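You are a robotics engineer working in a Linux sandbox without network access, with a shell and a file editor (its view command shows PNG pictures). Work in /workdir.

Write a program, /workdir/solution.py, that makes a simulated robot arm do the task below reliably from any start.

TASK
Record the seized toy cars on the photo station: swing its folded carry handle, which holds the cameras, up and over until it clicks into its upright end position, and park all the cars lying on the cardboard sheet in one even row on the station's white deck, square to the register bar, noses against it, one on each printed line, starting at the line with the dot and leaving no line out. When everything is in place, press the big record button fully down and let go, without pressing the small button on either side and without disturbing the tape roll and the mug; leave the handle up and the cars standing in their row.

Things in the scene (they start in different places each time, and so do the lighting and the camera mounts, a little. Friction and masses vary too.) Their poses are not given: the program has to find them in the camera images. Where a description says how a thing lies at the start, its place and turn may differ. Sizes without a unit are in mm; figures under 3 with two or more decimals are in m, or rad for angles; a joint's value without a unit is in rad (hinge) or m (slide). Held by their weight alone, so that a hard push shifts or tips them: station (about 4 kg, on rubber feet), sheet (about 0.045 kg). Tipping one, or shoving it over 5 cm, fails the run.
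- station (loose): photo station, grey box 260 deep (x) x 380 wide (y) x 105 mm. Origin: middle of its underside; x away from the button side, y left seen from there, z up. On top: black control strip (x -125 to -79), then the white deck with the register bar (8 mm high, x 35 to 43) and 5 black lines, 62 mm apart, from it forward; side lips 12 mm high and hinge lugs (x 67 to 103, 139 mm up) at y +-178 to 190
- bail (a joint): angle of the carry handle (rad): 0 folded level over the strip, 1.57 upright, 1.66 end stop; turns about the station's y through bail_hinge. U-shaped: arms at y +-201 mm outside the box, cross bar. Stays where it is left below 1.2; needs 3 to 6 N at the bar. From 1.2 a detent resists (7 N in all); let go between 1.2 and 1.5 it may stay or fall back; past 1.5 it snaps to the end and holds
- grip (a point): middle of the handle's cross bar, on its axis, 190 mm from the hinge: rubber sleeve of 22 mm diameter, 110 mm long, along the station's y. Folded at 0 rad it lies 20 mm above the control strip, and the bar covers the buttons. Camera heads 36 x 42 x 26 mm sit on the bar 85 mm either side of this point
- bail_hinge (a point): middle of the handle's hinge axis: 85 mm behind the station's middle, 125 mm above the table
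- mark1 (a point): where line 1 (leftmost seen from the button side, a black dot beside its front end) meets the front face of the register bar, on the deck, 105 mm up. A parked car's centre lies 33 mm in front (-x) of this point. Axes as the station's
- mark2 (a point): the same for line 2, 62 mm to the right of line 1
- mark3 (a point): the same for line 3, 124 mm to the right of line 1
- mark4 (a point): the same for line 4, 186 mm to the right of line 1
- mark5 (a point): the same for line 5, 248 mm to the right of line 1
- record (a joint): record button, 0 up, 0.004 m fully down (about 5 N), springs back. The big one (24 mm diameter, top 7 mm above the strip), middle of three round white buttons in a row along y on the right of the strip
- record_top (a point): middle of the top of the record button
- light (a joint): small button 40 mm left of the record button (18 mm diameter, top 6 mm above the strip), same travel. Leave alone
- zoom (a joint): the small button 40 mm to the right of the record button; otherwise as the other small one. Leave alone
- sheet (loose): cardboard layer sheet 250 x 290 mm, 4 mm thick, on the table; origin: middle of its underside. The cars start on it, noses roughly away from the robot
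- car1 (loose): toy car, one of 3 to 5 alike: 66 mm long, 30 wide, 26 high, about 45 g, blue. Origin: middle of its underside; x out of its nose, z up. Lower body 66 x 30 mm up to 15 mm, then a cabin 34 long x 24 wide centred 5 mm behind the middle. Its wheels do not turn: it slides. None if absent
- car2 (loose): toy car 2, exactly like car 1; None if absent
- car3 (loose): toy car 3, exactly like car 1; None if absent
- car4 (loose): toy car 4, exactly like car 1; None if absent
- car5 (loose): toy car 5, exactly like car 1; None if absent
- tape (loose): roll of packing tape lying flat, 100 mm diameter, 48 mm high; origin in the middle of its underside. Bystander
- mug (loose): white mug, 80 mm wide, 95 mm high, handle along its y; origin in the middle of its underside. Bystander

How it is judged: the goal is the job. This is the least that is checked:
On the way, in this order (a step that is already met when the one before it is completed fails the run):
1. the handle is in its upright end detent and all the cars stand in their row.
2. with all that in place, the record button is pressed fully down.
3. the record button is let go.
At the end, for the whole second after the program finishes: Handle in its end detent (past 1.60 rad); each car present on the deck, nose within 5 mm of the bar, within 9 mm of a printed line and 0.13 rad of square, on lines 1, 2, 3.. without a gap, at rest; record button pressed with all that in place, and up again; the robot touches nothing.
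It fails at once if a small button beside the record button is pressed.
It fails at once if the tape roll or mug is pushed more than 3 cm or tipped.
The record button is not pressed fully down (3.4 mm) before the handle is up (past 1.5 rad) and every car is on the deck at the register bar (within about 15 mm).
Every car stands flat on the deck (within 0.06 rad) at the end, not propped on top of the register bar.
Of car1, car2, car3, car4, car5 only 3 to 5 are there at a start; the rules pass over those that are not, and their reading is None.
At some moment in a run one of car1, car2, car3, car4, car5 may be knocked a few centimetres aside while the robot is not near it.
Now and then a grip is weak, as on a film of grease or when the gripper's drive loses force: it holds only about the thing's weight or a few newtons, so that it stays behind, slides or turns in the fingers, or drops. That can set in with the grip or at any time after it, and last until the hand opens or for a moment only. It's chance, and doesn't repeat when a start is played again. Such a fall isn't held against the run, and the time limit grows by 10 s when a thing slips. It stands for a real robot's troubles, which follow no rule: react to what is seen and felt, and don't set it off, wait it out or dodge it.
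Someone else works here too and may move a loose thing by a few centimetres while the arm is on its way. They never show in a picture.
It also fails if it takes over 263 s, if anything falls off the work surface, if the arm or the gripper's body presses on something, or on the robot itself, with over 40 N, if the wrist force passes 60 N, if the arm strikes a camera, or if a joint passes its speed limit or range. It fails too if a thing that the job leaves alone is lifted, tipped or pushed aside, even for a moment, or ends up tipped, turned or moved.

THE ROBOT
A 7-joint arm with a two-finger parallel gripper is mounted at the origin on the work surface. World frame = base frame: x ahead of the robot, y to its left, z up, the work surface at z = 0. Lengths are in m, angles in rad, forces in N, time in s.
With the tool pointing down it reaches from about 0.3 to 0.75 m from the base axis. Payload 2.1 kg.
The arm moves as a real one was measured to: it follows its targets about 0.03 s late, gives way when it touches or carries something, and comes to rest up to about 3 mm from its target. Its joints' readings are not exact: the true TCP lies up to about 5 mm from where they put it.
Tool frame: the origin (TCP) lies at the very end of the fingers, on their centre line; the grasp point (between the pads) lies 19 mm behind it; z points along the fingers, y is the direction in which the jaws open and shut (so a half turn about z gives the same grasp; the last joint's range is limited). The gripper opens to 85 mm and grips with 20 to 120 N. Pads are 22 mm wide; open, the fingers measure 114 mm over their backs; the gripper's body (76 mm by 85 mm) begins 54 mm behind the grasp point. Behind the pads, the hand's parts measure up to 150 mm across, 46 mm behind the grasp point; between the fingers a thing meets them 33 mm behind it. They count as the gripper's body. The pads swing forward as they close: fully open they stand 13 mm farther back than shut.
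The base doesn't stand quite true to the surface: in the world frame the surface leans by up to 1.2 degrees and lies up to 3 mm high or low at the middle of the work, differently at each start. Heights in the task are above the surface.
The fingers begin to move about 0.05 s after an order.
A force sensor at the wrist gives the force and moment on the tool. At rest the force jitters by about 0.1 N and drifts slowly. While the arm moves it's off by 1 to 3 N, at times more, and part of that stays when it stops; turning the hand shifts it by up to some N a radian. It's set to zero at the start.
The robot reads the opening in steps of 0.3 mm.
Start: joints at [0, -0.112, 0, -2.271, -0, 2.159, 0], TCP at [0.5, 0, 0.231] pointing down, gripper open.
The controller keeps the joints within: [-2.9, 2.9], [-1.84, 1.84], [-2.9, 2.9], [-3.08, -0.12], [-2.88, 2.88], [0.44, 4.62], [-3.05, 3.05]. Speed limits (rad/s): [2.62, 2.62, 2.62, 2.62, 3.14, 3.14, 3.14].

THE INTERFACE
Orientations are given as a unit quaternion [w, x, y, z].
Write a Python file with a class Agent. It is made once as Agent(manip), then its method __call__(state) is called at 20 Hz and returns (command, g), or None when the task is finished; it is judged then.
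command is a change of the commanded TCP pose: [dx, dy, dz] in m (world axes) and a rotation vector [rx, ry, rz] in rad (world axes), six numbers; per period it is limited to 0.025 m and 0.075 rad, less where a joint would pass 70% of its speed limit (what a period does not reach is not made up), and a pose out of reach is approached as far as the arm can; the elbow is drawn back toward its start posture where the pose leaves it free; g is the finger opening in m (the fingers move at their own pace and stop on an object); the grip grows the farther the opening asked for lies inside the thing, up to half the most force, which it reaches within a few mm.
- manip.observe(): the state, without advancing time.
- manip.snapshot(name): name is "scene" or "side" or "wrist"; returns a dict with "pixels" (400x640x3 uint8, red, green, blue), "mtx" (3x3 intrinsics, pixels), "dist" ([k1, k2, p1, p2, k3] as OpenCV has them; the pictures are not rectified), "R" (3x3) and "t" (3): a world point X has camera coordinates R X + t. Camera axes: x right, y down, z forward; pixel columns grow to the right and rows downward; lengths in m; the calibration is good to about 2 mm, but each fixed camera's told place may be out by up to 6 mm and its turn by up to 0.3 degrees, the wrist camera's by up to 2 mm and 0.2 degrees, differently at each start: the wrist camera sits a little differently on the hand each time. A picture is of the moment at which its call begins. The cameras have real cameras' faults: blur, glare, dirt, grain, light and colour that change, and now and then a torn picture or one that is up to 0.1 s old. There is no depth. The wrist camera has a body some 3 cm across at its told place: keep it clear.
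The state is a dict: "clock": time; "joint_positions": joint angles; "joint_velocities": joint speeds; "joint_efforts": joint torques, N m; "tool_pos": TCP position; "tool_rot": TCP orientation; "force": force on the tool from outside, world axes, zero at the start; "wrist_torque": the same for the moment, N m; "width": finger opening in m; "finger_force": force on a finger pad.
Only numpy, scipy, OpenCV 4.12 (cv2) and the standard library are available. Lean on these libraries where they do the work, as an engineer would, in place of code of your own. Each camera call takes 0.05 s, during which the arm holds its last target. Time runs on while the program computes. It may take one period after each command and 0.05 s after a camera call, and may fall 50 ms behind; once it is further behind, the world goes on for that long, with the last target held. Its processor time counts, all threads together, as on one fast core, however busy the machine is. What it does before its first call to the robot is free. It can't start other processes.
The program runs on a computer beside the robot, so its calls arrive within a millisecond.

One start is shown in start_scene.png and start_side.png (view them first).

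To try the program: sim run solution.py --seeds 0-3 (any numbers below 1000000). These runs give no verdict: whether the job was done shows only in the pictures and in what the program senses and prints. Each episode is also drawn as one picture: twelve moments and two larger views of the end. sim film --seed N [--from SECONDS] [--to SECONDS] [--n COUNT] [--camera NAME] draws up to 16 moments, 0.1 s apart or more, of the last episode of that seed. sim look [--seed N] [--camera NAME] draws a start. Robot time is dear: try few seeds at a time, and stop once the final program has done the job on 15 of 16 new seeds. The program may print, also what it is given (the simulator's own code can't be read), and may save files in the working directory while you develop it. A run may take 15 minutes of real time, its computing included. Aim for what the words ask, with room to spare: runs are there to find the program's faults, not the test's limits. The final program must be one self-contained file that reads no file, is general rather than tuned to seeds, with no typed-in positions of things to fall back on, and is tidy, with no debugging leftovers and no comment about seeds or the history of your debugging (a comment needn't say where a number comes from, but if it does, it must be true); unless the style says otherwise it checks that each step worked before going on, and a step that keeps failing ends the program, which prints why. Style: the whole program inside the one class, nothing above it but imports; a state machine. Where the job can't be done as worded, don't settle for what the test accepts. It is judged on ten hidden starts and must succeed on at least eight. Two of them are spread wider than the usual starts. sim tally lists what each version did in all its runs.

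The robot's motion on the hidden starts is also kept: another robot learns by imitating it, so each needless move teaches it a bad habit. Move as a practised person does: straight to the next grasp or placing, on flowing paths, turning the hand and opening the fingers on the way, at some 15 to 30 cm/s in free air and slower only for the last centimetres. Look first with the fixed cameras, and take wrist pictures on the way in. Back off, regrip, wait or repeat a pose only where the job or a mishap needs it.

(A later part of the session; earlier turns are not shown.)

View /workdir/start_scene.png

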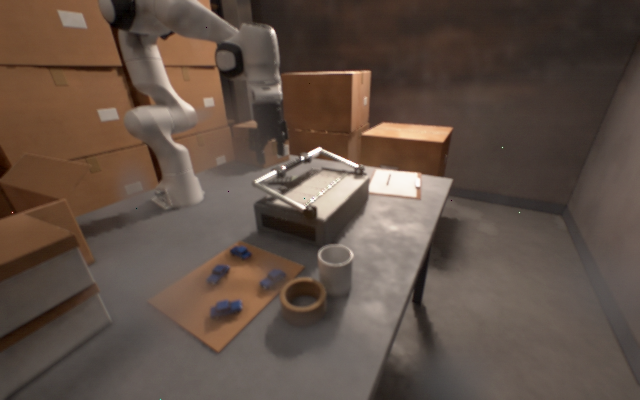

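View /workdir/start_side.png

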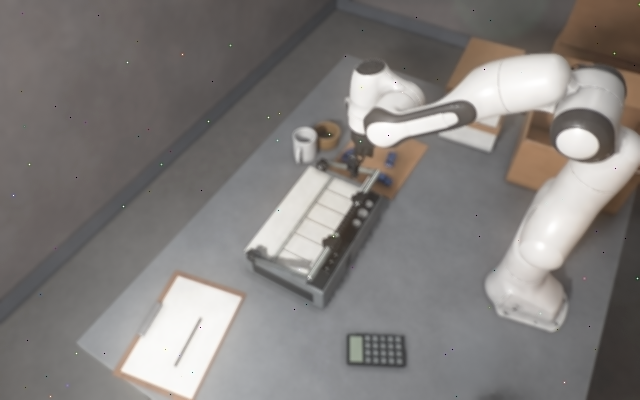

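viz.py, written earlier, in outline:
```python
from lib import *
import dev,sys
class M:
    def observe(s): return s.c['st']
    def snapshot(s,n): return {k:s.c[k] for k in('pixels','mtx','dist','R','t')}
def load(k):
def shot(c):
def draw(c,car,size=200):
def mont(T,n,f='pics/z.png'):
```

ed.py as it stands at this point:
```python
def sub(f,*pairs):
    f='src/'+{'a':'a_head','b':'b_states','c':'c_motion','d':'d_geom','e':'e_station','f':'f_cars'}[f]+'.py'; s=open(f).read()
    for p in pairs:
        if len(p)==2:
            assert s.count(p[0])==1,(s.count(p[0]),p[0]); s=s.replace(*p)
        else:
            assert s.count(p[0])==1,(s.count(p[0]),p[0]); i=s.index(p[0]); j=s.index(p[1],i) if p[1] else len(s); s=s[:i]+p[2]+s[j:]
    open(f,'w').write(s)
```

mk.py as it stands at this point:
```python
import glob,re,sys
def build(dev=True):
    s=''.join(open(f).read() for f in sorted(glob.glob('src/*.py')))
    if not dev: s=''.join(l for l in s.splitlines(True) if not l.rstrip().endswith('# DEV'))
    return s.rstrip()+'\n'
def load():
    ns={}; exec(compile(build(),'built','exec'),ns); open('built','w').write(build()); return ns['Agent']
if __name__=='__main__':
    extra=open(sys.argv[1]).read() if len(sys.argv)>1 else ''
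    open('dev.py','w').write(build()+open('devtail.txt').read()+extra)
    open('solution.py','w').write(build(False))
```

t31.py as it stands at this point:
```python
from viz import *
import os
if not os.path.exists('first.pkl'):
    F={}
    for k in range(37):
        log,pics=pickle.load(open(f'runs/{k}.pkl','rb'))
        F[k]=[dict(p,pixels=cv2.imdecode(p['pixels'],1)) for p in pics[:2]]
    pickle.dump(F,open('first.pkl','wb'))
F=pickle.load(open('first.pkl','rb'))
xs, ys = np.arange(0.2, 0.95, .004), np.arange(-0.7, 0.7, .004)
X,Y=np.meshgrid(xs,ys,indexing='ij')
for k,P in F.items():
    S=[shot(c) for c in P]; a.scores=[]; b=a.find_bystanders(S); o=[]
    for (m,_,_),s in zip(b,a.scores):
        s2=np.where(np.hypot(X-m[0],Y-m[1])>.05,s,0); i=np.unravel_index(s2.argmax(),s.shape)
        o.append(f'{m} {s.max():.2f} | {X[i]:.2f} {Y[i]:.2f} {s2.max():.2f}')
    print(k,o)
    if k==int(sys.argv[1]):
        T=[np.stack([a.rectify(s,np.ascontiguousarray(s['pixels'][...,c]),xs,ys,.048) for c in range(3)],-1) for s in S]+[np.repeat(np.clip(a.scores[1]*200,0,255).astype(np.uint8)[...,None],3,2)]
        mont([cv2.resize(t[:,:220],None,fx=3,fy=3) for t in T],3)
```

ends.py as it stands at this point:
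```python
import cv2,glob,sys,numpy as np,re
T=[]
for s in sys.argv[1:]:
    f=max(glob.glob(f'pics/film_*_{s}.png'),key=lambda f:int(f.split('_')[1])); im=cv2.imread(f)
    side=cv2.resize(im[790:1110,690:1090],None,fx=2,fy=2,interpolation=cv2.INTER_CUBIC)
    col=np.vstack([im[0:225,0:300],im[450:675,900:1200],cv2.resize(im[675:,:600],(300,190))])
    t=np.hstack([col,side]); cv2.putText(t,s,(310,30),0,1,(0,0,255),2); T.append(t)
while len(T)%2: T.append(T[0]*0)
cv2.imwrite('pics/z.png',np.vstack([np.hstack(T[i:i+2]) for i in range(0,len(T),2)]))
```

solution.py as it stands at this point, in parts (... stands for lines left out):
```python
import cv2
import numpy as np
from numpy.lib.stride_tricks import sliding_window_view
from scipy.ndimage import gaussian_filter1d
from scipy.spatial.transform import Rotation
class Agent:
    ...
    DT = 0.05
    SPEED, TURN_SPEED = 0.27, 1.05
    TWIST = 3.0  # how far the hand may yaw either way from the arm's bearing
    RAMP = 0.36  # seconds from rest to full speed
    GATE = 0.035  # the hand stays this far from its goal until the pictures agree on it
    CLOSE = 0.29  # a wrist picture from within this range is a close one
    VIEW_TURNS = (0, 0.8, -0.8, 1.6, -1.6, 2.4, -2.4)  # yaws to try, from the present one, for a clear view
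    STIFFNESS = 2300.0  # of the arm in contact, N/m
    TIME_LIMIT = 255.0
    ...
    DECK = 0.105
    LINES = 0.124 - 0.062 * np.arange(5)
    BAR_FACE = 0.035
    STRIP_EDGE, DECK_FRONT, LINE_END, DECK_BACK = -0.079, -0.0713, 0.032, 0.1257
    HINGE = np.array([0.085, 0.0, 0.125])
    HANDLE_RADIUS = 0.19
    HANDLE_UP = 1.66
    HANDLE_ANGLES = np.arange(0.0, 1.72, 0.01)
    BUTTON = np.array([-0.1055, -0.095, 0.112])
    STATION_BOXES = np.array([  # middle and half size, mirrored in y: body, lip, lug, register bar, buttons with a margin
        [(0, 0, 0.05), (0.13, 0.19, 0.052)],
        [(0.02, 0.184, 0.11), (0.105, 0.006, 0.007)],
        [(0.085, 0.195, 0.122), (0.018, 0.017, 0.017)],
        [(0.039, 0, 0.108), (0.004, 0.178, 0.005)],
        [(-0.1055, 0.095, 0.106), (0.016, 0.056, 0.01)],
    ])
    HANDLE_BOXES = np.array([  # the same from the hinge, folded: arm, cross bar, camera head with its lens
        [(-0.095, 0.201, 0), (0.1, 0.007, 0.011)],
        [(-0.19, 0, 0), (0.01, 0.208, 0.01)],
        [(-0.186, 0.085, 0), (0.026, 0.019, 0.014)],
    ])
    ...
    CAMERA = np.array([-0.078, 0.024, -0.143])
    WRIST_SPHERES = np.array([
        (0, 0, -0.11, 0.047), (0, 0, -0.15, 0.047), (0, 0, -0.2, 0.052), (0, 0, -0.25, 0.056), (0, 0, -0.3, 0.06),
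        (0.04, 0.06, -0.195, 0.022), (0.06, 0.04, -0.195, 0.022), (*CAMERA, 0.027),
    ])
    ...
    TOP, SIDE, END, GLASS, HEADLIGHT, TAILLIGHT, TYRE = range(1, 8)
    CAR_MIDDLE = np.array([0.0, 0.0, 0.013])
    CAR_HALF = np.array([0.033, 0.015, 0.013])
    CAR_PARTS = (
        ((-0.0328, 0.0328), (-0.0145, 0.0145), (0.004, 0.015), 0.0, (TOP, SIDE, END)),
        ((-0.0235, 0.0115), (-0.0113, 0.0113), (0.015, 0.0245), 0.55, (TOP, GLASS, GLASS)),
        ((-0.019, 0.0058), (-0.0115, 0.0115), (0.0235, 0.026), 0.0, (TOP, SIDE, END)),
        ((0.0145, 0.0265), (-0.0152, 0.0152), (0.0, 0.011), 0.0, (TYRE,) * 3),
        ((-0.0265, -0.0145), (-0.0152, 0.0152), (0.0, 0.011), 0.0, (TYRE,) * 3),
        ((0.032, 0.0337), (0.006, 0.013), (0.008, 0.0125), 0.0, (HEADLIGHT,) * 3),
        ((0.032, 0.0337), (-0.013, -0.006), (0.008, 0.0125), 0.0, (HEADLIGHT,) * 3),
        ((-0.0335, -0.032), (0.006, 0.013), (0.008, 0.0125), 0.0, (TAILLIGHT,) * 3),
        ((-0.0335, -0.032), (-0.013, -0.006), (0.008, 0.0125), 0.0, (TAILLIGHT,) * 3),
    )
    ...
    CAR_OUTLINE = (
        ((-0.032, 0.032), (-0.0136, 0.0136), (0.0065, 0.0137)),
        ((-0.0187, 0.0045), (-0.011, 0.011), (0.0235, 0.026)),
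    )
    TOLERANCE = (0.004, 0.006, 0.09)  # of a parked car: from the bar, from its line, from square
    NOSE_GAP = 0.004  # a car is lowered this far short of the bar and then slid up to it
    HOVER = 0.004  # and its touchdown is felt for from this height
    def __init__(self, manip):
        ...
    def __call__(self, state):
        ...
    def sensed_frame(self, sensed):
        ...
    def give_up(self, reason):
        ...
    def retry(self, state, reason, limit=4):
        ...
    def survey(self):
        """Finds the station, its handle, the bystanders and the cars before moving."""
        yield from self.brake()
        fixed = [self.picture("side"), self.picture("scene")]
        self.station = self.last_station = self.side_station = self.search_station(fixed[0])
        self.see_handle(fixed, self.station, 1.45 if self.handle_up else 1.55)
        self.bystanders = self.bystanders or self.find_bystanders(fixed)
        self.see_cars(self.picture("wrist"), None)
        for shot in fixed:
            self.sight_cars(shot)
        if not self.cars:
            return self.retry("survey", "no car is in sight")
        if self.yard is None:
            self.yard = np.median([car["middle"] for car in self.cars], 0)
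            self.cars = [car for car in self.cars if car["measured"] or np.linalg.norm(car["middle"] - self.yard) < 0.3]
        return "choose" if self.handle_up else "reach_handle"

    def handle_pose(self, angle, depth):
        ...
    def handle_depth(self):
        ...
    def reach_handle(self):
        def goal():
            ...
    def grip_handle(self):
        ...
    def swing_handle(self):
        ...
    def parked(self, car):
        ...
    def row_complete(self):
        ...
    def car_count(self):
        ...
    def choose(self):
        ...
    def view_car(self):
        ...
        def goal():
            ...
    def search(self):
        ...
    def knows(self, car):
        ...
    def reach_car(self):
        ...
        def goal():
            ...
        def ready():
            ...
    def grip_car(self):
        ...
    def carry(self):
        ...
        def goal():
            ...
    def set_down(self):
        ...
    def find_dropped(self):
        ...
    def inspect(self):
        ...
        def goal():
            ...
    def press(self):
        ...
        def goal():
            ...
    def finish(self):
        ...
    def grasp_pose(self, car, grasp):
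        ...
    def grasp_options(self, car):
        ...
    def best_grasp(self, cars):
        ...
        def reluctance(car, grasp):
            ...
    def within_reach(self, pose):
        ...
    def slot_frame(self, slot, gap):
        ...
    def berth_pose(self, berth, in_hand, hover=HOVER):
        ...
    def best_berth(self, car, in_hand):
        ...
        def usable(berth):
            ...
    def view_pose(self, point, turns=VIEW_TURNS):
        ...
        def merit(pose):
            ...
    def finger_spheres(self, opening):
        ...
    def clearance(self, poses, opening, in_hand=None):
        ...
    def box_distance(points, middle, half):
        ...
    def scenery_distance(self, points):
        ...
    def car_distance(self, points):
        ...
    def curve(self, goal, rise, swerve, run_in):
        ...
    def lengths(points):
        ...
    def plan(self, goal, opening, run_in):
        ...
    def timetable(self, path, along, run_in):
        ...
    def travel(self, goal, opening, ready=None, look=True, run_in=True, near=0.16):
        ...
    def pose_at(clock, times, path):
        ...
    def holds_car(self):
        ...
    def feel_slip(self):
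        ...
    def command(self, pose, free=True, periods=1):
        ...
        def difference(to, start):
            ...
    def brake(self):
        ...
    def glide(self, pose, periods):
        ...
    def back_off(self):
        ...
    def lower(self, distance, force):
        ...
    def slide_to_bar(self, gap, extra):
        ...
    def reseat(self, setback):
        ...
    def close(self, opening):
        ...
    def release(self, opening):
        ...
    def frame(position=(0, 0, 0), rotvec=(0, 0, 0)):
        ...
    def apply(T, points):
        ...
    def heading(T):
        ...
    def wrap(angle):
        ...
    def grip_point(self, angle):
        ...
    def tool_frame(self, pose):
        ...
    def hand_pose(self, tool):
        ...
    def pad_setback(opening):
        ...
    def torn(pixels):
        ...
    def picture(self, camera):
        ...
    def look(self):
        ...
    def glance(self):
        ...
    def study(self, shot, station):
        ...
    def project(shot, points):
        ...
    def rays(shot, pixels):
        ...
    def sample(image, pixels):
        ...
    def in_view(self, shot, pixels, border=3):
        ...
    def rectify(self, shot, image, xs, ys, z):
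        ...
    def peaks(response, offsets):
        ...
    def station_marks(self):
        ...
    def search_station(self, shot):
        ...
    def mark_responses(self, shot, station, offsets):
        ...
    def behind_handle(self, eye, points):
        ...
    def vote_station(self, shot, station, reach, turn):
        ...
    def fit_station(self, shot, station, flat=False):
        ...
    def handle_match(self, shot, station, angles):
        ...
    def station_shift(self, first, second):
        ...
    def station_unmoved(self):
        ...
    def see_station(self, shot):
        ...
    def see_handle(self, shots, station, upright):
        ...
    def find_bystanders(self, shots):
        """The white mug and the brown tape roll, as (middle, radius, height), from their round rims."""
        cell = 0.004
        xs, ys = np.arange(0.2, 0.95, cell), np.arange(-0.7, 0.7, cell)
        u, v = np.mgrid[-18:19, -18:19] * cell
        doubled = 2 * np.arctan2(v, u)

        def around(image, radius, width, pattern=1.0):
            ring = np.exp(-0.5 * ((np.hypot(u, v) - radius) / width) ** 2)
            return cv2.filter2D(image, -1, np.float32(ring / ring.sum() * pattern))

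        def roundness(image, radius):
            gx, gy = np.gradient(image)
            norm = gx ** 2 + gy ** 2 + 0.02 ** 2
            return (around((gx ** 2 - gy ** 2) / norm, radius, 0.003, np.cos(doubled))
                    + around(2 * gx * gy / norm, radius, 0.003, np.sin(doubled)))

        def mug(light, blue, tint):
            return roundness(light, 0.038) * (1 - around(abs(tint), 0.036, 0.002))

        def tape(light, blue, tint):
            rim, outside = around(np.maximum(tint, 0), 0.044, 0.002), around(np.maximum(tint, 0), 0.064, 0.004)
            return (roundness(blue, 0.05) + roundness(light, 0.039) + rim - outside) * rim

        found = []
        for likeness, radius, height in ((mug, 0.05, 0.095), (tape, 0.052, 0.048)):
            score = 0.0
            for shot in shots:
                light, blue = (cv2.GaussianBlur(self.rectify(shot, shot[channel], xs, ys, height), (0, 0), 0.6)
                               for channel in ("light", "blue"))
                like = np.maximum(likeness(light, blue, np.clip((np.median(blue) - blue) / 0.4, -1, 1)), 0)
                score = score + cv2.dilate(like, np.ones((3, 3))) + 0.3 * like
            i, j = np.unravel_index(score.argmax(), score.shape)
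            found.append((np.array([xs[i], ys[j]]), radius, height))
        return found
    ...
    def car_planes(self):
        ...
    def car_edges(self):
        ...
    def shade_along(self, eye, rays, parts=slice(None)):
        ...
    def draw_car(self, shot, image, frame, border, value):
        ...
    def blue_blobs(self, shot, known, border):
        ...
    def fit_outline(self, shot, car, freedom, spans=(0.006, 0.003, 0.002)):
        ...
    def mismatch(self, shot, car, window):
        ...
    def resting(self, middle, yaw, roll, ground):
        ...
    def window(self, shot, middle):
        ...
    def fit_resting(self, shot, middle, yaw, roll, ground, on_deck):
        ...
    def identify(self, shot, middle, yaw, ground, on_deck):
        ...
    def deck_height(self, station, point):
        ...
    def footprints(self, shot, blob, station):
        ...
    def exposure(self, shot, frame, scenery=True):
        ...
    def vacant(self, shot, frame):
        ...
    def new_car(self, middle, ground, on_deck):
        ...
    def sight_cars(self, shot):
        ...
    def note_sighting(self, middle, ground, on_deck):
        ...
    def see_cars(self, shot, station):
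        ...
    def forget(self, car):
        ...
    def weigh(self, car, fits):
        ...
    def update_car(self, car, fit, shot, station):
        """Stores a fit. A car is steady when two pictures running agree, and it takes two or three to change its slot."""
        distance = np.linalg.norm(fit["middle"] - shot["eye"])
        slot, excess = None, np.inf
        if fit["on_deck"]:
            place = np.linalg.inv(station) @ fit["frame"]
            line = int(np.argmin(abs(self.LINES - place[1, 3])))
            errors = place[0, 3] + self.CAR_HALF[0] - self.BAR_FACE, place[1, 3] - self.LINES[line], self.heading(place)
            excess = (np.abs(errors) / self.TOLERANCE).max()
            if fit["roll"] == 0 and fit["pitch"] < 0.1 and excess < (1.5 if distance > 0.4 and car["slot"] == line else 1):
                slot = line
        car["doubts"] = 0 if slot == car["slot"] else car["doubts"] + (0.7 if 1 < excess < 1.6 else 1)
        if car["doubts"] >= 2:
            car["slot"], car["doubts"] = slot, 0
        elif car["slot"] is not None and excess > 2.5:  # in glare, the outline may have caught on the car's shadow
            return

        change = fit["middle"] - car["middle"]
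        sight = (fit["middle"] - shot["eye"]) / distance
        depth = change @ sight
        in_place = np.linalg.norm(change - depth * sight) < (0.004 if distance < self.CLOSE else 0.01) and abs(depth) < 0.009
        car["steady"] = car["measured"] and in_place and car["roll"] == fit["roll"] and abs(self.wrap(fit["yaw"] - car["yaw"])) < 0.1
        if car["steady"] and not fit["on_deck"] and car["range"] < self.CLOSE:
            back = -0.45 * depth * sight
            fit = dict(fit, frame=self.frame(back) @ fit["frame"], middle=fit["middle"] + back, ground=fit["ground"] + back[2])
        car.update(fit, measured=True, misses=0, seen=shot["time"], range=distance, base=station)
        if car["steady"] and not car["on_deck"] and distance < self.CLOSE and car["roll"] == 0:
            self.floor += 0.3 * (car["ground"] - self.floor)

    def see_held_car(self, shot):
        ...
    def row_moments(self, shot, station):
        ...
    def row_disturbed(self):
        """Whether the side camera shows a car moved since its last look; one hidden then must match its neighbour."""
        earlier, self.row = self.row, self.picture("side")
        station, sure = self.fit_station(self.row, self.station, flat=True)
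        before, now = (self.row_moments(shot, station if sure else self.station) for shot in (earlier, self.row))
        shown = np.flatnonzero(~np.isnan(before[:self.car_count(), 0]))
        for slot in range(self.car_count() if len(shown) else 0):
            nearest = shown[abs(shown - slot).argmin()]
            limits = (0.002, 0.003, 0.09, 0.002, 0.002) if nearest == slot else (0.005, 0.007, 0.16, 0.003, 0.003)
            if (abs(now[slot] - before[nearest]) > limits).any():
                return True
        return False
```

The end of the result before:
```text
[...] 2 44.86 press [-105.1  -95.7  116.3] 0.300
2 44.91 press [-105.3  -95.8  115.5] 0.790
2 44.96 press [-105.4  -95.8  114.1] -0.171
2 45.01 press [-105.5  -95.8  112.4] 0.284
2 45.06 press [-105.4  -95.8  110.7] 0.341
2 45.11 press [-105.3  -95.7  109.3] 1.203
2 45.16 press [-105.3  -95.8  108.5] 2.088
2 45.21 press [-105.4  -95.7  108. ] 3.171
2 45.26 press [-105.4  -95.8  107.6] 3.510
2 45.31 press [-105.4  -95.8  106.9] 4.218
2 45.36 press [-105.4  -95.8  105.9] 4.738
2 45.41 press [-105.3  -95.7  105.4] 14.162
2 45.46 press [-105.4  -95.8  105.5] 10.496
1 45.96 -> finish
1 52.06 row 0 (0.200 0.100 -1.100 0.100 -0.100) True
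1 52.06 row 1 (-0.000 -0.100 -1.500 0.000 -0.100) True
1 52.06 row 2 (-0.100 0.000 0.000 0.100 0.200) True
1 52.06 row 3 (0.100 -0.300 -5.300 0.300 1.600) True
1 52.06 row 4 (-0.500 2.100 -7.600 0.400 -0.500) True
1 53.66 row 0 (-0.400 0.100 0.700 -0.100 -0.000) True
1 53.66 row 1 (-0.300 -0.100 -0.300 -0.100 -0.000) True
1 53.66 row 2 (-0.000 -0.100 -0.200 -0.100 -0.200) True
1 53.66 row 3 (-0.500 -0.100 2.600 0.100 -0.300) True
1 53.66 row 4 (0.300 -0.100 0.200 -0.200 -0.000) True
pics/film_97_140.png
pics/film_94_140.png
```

```bash
cd /workdir && grep deck runs/29.txt runs/31.txt| awk '$6<-10||$6>10'; cat >> t32.py <<'E'
for j in (5,7): print(j,[(k,round(R[k,j],2)) for k in np.argsort(R[:,j])[:6]])
T=[]
for k in (6,16):
    S=[shot(c) for c in F[k]]; sc=0
    for s in S:
        light, blue = (cv2.GaussianBlur(a.rectify(s, s[ch], xs, ys, .048), (0, 0), 0.6) for ch in ("light", "blue"))
        sc=sc+variants(light,blue,np.clip((np.median(blue) - blue) / 0.4, -1, 1))[5]
    T+=[np.stack([a.rectify(s,np.ascontiguousarray(s['pixels'][...,c]),xs,ys,.048) for c in range(3)],-1) for s in S]+[np.repeat(np.clip(sc*300,0,255).astype(np.uint8)[...,None],3,2)]
mont([cv2.resize(t,None,fx=1.8,fy=1.8) for t in T],3)
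E
python3 t32.py
```

View /workdir/pics/z.png

```text
runs/29.txt:2 23.02 deck 0 -1.251 -23.116 0.034 range 0.276 share 1.000
runs/29.txt:2 45.43 deck 0 -1.782 -22.197 0.041 range 0.373 share 0.818
runs/29.txt:2 50.13 deck 0 -1.708 -21.991 0.040 range 0.371 share 0.773
runs/29.txt:2 56.33 deck 0 -1.949 -22.306 0.043 range 0.370 share 0.818
runs/29.txt:2 60.88 deck 0 -1.840 -22.238 0.044 range 0.371 share 0.818
runs/31.txt:2 22.70 deck 0 -9.768 -23.732 0.035 range 0.274 share 0.714
runs/31.txt:2 39.30 deck 1 -1.218 -23.074 0.115 range 0.271 share 0.810
runs/31.txt:2 43.80 deck 0 -2.140 -22.862 0.043 range 0.371 share 0.864
[0.87 0.87 0.61 1.04 1.   1.17 0.71 0.39]
[1.7  2.12 2.52 2.77 2.37 3.22 2.59 3.95]
[2.18 3.55 4.74 3.86 3.62 4.64 4.75 9.66]
[0.87 1.7  2.72 2.02 2.34 3.45 4.1  6.09]
5 [(np.int64(6), np.float32(1.17)), (np.int64(14), np.float32(1.17)), (np.int64(24), np.float32(3.07)), (np.int64(23), np.float32(3.07)), (np.int64(21), np.float32(3.32)), (np.int64(12), np.float32(3.4))]
7 [(np.int64(6), np.float32(0.39)), (np.int64(14), np.float32(0.39)), (np.int64(24), np.float32(3.77)), (np.int64(23), np.float32(3.77)), (np.int64(15), np.float32(4.07)), (np.int64(21), np.float32(4.68))]
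```

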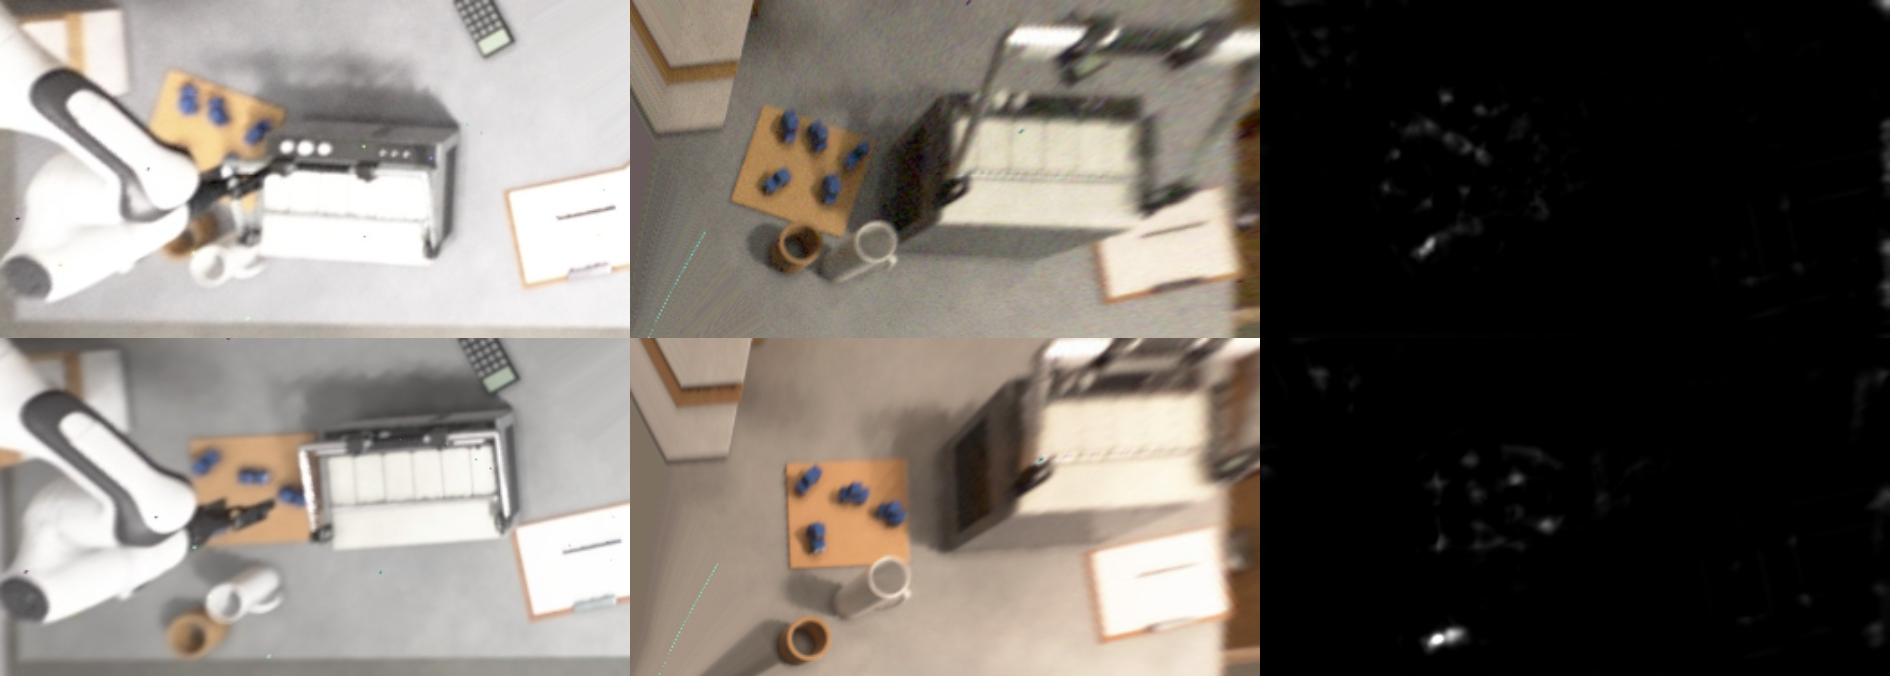

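```bash
cd /workdir && python3 - <<'E'
from viz import *
T=[]
for k,t in ((29,23.02),(31,22.70),(31,39.30),(31,43.8),(36,24.76),(36,24.96)):
    log,pics=load(k); c=[c for c in pics if c['time']<t and c['name']=='wrist'][-1]; T.append(overlay(c)); s=shot(c)
    for l in (0,1):
        a.station=c['station']; F=a.slot_frame(l,0)
        def bl(F): return np.median(a.sample(s['blue'],a.project(s,a.apply(F,[[(x,y,.02) for x in np.linspace(-.025,.025,9)] for y in(-.007,0,.007)]))))
        def li(F): return np.median(a.sample(s['light'],a.project(s,a.apply(F,[[(x,y,.02) for x in np.linspace(-.025,.025,9)] for y in(-.007,0,.007)]))))
        spots = [[(x, y, 0) for x in np.linspace(-0.04, 0.024, 33)] for y in (-0.009, -0.006, 0.006, 0.009)]
        light = a.sample(s["light"], a.project(s, a.apply(F, spots)))
        G=F@a.frame((0,-.023 if k<36 else -.039,0))
        print(k,t,l,abs(np.diff(light, 2, axis=1)).mean().round(3),bl(F),bl(G),li(F),li(G))
mont(T,3)
E
```

View /workdir/pics/z.png

```text
29 23.02 0 0.131 0.1191229 0.15865359 5.433075 4.3668966
29 23.02 1 0.01 0.0 0.0 5.570627 5.4320045
31 22.7 0 0.127 0.13753423 0.22200677 5.3957906 4.2465587
31 22.7 1 0.012 -0.0033987942 0.0 5.549605 5.3700466
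31 39.3 0 0.041 -0.0074110096 -0.0075191497 5.0269413 5.036516
31 39.3 1 0.121 0.14187366 0.2081404 5.4487815 4.5770335
31 43.8 0 0.104 0.0835582 0.18476588 5.5129175 4.50027
31 43.8 1 0.072 0.33931035 0.08123648 5.173197 4.503066
36 24.76 0 0.056 0.45844916 0.11804535 4.649843 5.052009
36 24.76 1 0.019 0.0022825664 0.44885662 5.5951195 5.174122
36 24.96 0 0.14 0.38363144 0.11580671 5.2388196 5.014204
36 24.96 1 0.007 0.10667352 0.6737089 5.4722643 4.718293
```

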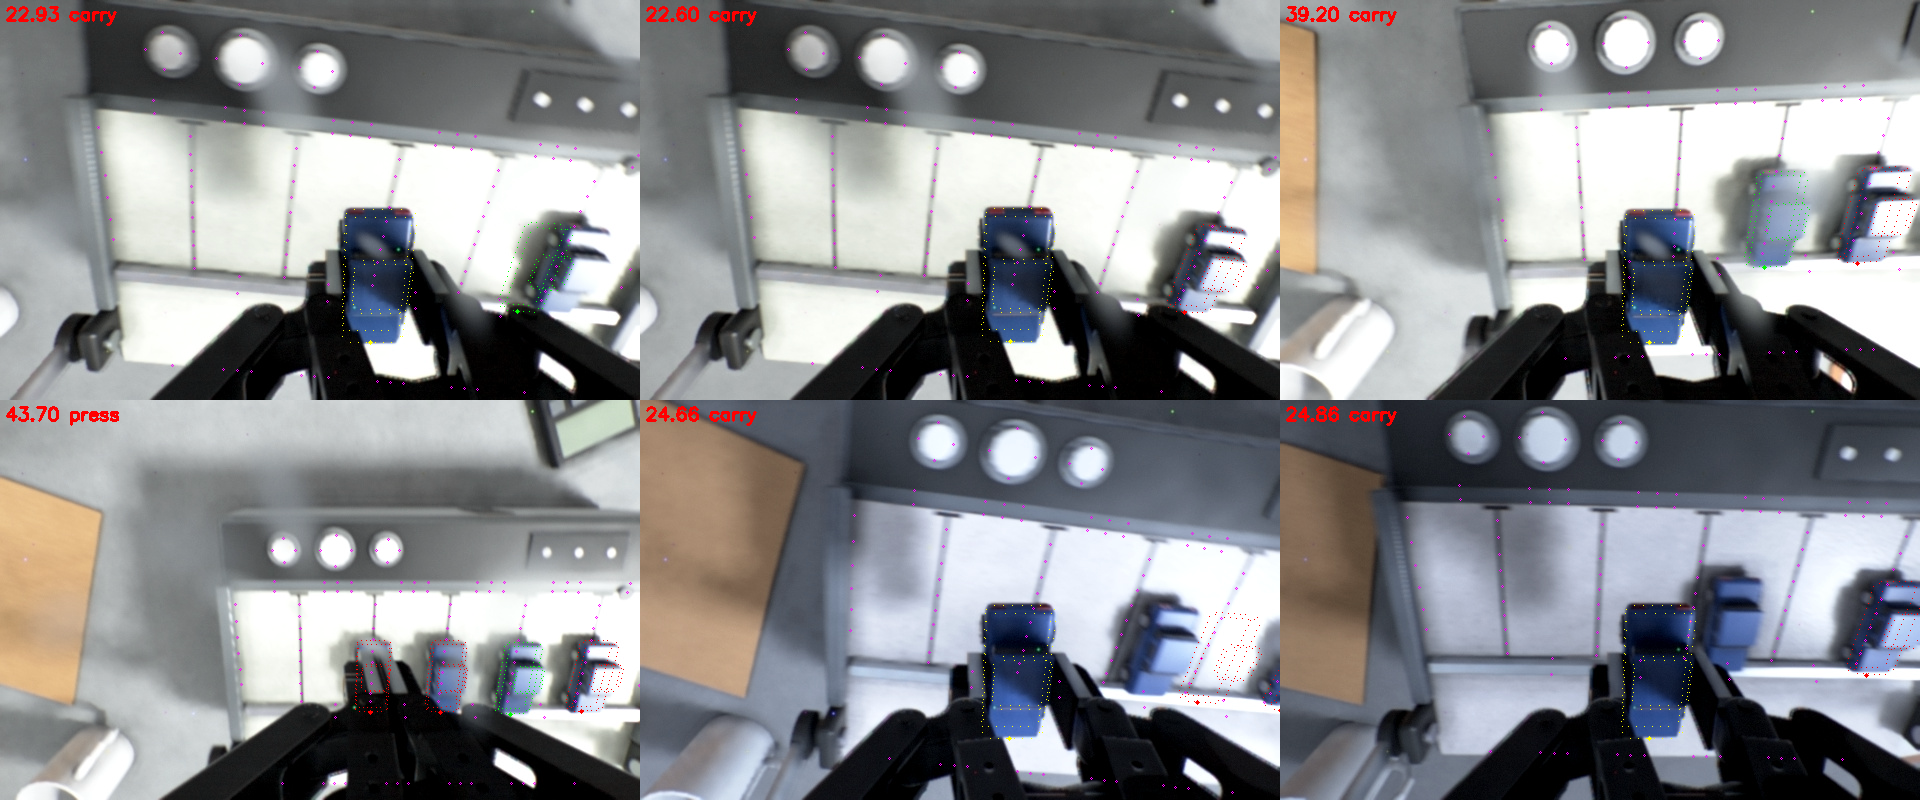

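```bash
cd /workdir && python3 - <<'E'
from ed import sub
sub('f',('''        elif car["slot"] is not None and excess > 2.5:  # in glare, the outline may have caught on the car's shadow
            return
''','''        elif car["slot"] is not None and excess > 2.5 and not self.vacant(shot, car["frame"]):
            return  # in glare, the outline may have caught on the car's shadow
'''),('(0.002, 0.003, 0.09, 0.002, 0.002)','(0.0025, 0.0035, 0.11, 0.0025, 0.0025)'))
sub('e',('from their round rims."""','from their round rims; neither stands on a car."""'),
('''        doubled = 2 * np.arctan2(v, u)
''','''        doubled = 2 * np.arctan2(v, u)
        open_ground = np.ones((len(xs), len(ys)), bool)
        for car in self.cars:
            open_ground &= np.hypot(xs[:, None] - car["middle"][0], ys - car["middle"][1]) > 0.06
'''),
('np.float32(ring / ring.sum() * pattern))','np.float32(ring / ring.sum() * pattern), borderType=cv2.BORDER_CONSTANT)'),
('return (roundness(blue, 0.05) + roundness(light, 0.039) + rim - outside) * rim','return (roundness(blue, 0.05) + roundness(light, 0.039)) * np.maximum(rim - outside, 0) * rim'),
('np.unravel_index(score.argmax(), score.shape)','np.unravel_index((score * open_ground).argmax(), score.shape)'))
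sub('b',('''        self.bystanders = self.bystanders or self.find_bystanders(fixed)
''',''),
('''np.linalg.norm(car["middle"] - self.yard) < 0.3]
''','''np.linalg.norm(car["middle"] - self.yard) < 0.3]
            self.bystanders = self.find_bystanders(fixed)
'''))
E
python3 mk.py; python3 t31.py 34 | sort -u -k2,3 | sort -n
```

```text
0 ['[ 0.74 -0.23] 1.23 | 0.76 -0.60 0.92', '[ 0.8 -0.4] 1.78 | 0.77 -0.35 0.28']
2 ['[ 0.83 -0.22] 1.84 | 0.78 -0.14 0.91', '[ 0.87 -0.4 ] 1.27 | 0.84 -0.36 0.43']
3 ['[ 0.76 -0.19] 1.70 | 0.44 -0.45 0.83', '[ 0.72 -0.34] 1.70 | 0.40 -0.08 0.28']
8 ['[ 0.72 -0.18] 1.70 | 0.35 0.48 0.85', '[ 0.76 -0.31] 1.71 | 0.41 -0.13 0.31']
10 ['[ 0.78 -0.22] 1.48 | 0.28 0.41 0.81', '[ 0.78 -0.36] 1.33 | 0.55 -0.41 0.40']
13 ['[ 0.75 -0.21] 1.67 | 0.27 0.40 0.79', '[ 0.74 -0.32] 1.69 | 0.43 -0.28 0.40']
17 ['[ 0.87 -0.24] 1.75 | 0.27 0.41 0.96', '[ 0.77 -0.31] 1.34 | 0.74 -0.26 0.47']
22 ['[ 0.79 -0.14] 1.69 | 0.37 -0.59 0.98', '[ 0.76 -0.32] 2.17 | 0.74 -0.28 0.50']
28 ['[ 0.84 -0.17] 1.75 | 0.63 0.41 0.93', '[ 0.75 -0.33] 1.45 | 0.59 -0.30 0.39']
29 ['[ 0.71 -0.14] 1.84 | 0.55 0.00 0.89', '[ 0.75 -0.36] 1.58 | 0.50 -0.21 0.30']
35 ['[ 0.7  -0.15] 1.66 | 0.79 -0.55 0.78', '[ 0.72 -0.28] 1.22 | 0.40 -0.28 0.35']
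36 ['[ 0.8  -0.18] 1.84 | 0.36 -0.55 0.83', '[ 0.78 -0.34] 1.85 | 0.51 -0.34 0.39']
```

```bash
cd /workdir && python3 t31.py 34 | grep -E '^(1|6|15|16|18|21|23|25|27|34) '; md5sum solution.py; sim run solution.py --seeds 143 2>&1 | grep -v drawn; sim run solution.py --seeds 144-146 2>&1 | grep -v drawn; python3 ends.py 143 144 145 146
```

View /workdir/pics/z.png

```text
1 ['[ 0.74 -0.15] 1.73 | 0.82 -0.44 0.71', '[ 0.76 -0.32] 1.81 | 0.74 -0.28 0.41']
6 ['[ 0.76 -0.2 ] 1.77 | 0.78 -0.60 0.84', '[ 0.74 -0.32] 0.72 | 0.42 -0.29 0.27']
15 ['[ 0.72 -0.16] 1.65 | 0.29 0.42 0.87', '[ 0.73 -0.33] 1.15 | 0.87 0.65 0.29']
16 ['[ 0.76 -0.17] 1.56 | 0.76 -0.58 0.85', '[ 0.87 -0.31] 1.77 | 0.85 -0.26 0.58']
18 ['[ 0.72 -0.19] 1.67 | 0.29 0.42 0.94', '[ 0.75 -0.36] 1.76 | 0.44 -0.30 0.27']
21 ['[ 0.75 -0.15] 1.67 | 0.36 -0.43 0.98', '[ 0.76 -0.28] 2.04 | 0.52 -0.30 0.58']
23 ['[ 0.75 -0.16] 1.69 | 0.37 -0.43 0.86', '[ 0.63 -0.44] 1.06 | 0.52 -0.08 0.26']
25 ['[ 0.75 -0.22] 1.62 | 0.42 -0.51 0.84', '[ 0.79 -0.35] 1.99 | 0.25 0.65 0.49']
27 ['[ 0.79 -0.18] 1.76 | 0.76 -0.11 0.86', '[ 0.85 -0.29] 1.48 | 0.57 -0.32 0.29']
34 ['[ 0.74 -0.16] 1.51 | 0.41 -0.52 0.81', '[ 0.74 -0.32] 0.32 | 0.42 -0.31 0.20']
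e0047856f1e2ebe8db2a0bf98f5dd5f5  solution.py
seed 143: ran (49.78 s, 0.13 s of it while the program computed)
  peaks (forces smoothed over 0.04 s; joint_speed as a share of its limit): {'wrist_N': 12.92, 'joint_speed': 0.54}; upsets: ['car1 knocked at 31.2 s']
  printed:
    32.3 s: the row has been disturbed; trying again.
    33.6 s: the row is not in order; trying again.
    Done at 48.4 s: handle up, 3 cars in their row, record pressed.
1 run
seed 144: ran (32.01 s, 0.26 s of it while the program computed)
  peaks (forces smoothed over 0.04 s; joint_speed as a share of its limit): {'wrist_N': 17.27, 'joint_speed': 0.65}; upsets: ['station was moved 30 mm at 0.8 s']
  printed:
    Done at 30.7 s: handle up, 3 cars in their row, record pressed.
seed 145: ran (49.1 s, 0.25 s of it while the program computed)
  peaks (forces smoothed over 0.04 s; joint_speed as a share of its limit): {'wrist_N': 19.21, 'joint_speed': 0.63}; upsets: ['car5 knocked at 24.0 s']
  printed:
    Done at 47.8 s: handle up, 4 cars in their row, record pressed.
seed 146: ran (34.04 s, 0.34 s of it while the program computed)
  peaks (forces smoothed over 0.04 s; joint_speed as a share of its limit): {'wrist_N': 12.98, 'joint_speed': 0.6}
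  printed:
    Done at 32.7 s: handle up, 3 cars in their row, record pressed.
3 run
```

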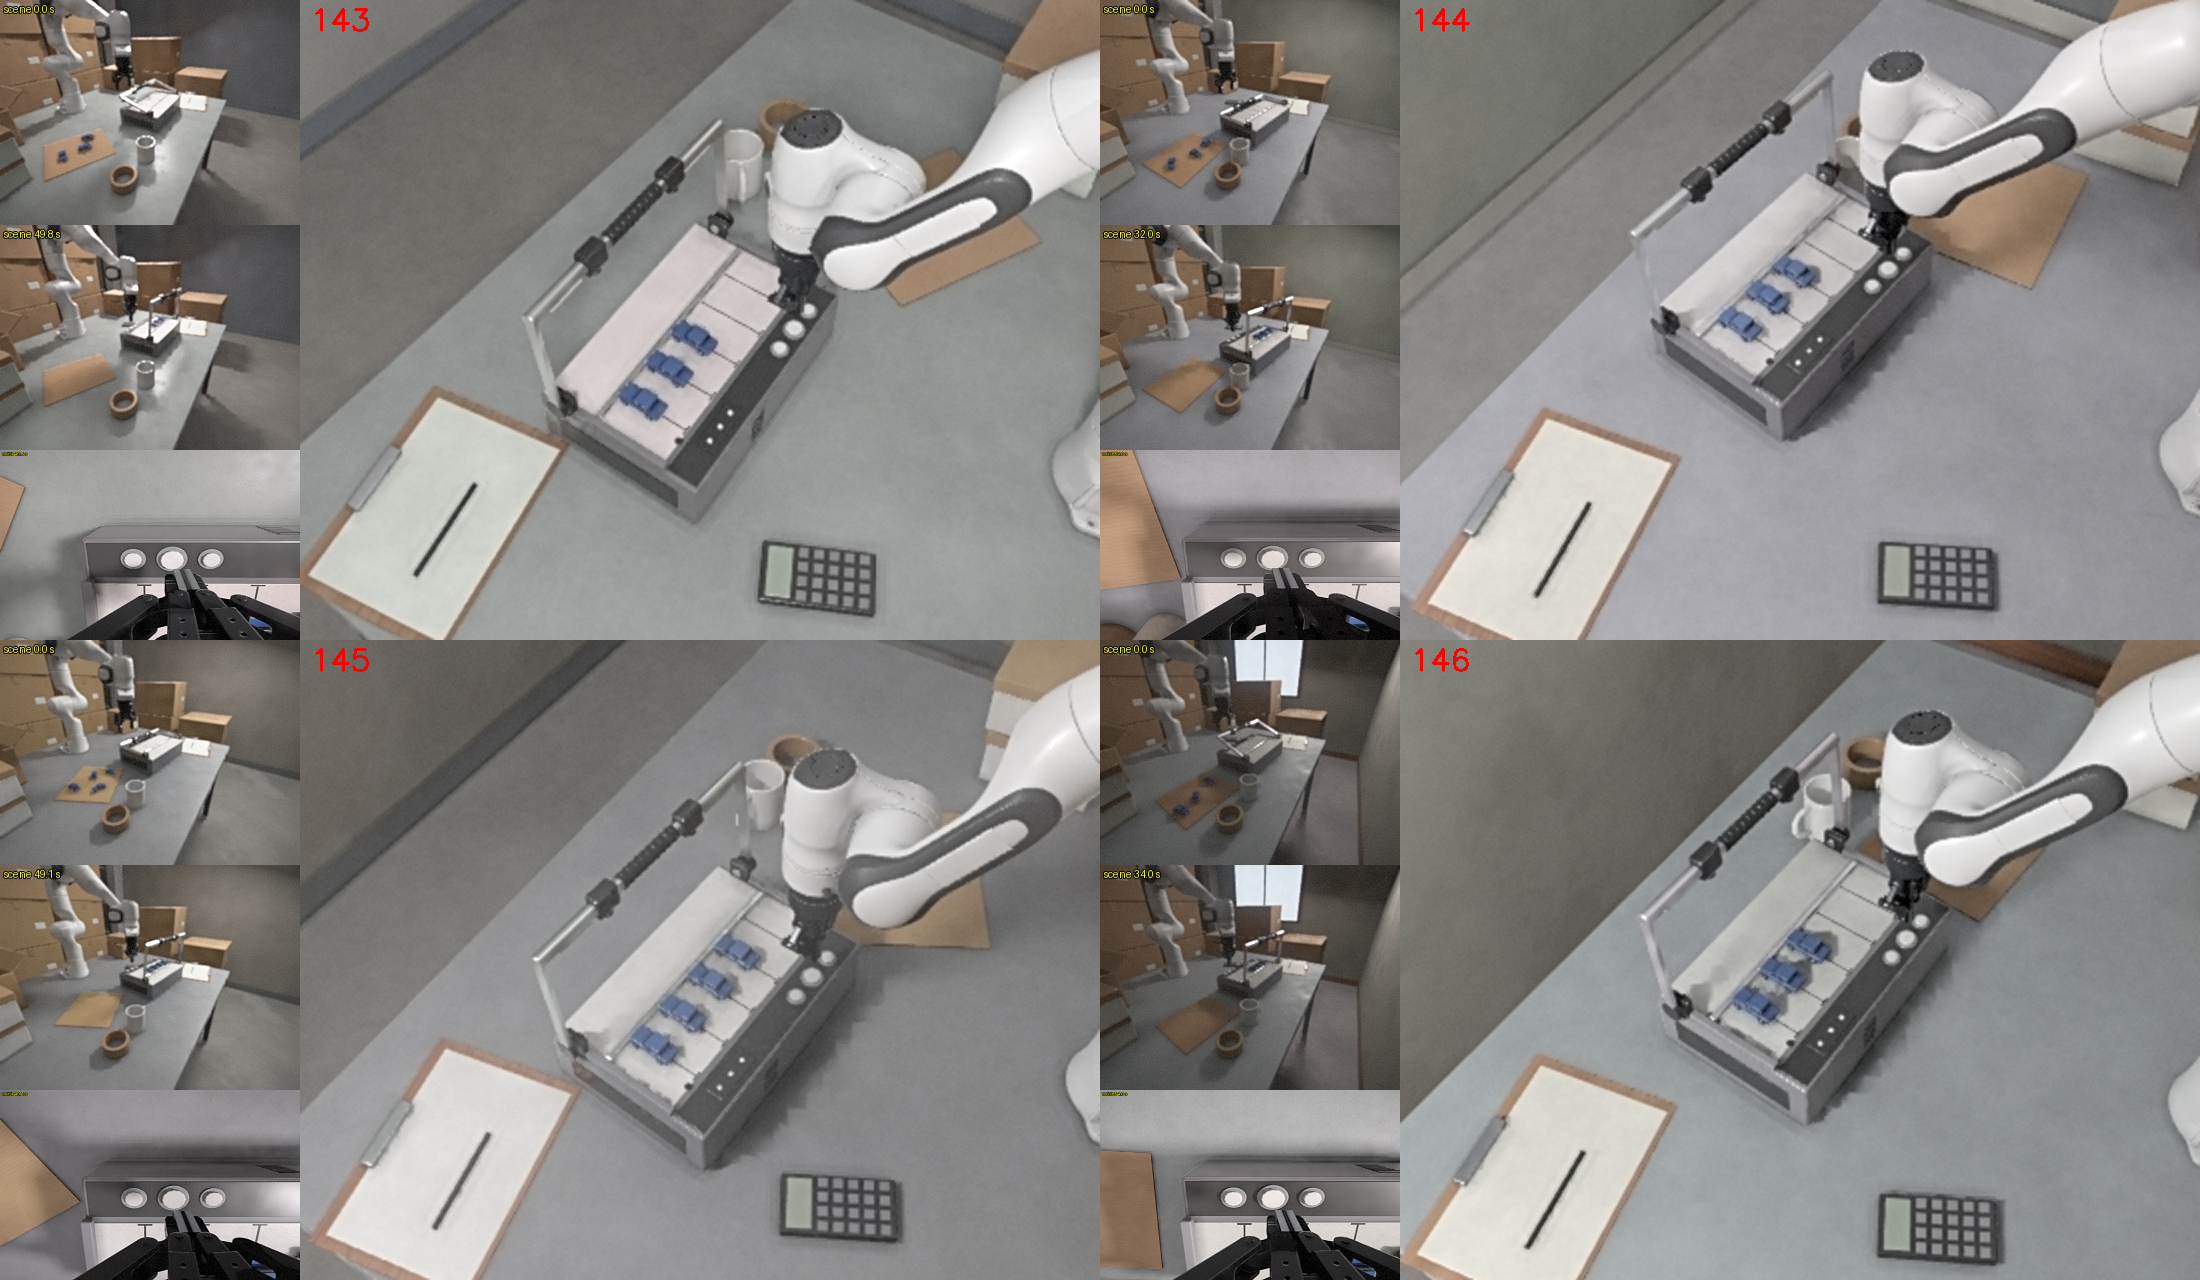

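```bash
cd /workdir && sim run solution.py --seeds 147-150 2>&1 | grep -v drawn; python3 ends.py 147 148 149 150
```

View /workdir/pics/z.png

```text
seed 147: ran (34.93 s, 0.28 s of it while the program computed)
  peaks (forces smoothed over 0.04 s; joint_speed as a share of its limit): {'wrist_N': 18.36, 'joint_speed': 0.64}; upsets: ['station was moved 27 mm at 1.1 s']
  printed:
    Done at 33.6 s: handle up, 3 cars in their row, record pressed.
seed 148: ran (41.95 s, 0.4 s of it while the program computed)
  peaks (forces smoothed over 0.04 s; joint_speed as a share of its limit): {'wrist_N': 18.29, 'joint_speed': 0.58}; upsets: ['car5 knocked at 14.3 s']
  printed:
    Done at 40.6 s: handle up, 4 cars in their row, record pressed.
seed 149: ran (45.83 s, 0.28 s of it while the program computed)
  peaks (forces smoothed over 0.04 s; joint_speed as a share of its limit): {'wrist_N': 30.59, 'joint_speed': 0.58}; upsets: ['station was moved 23 mm at 2.2 s']
  printed:
    3.8 s: the fingers missed the handle; trying again.
    Done at 44.5 s: handle up, 4 cars in their row, record pressed.
seed 150: ran (33.35 s, 0.3 s of it while the program computed)
  peaks (forces smoothed over 0.04 s; joint_speed as a share of its limit): {'wrist_N': 13.4, 'joint_speed': 0.63}
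  printed:
    Done at 32.0 s: handle up, 3 cars in their row, record pressed.
4 run
```

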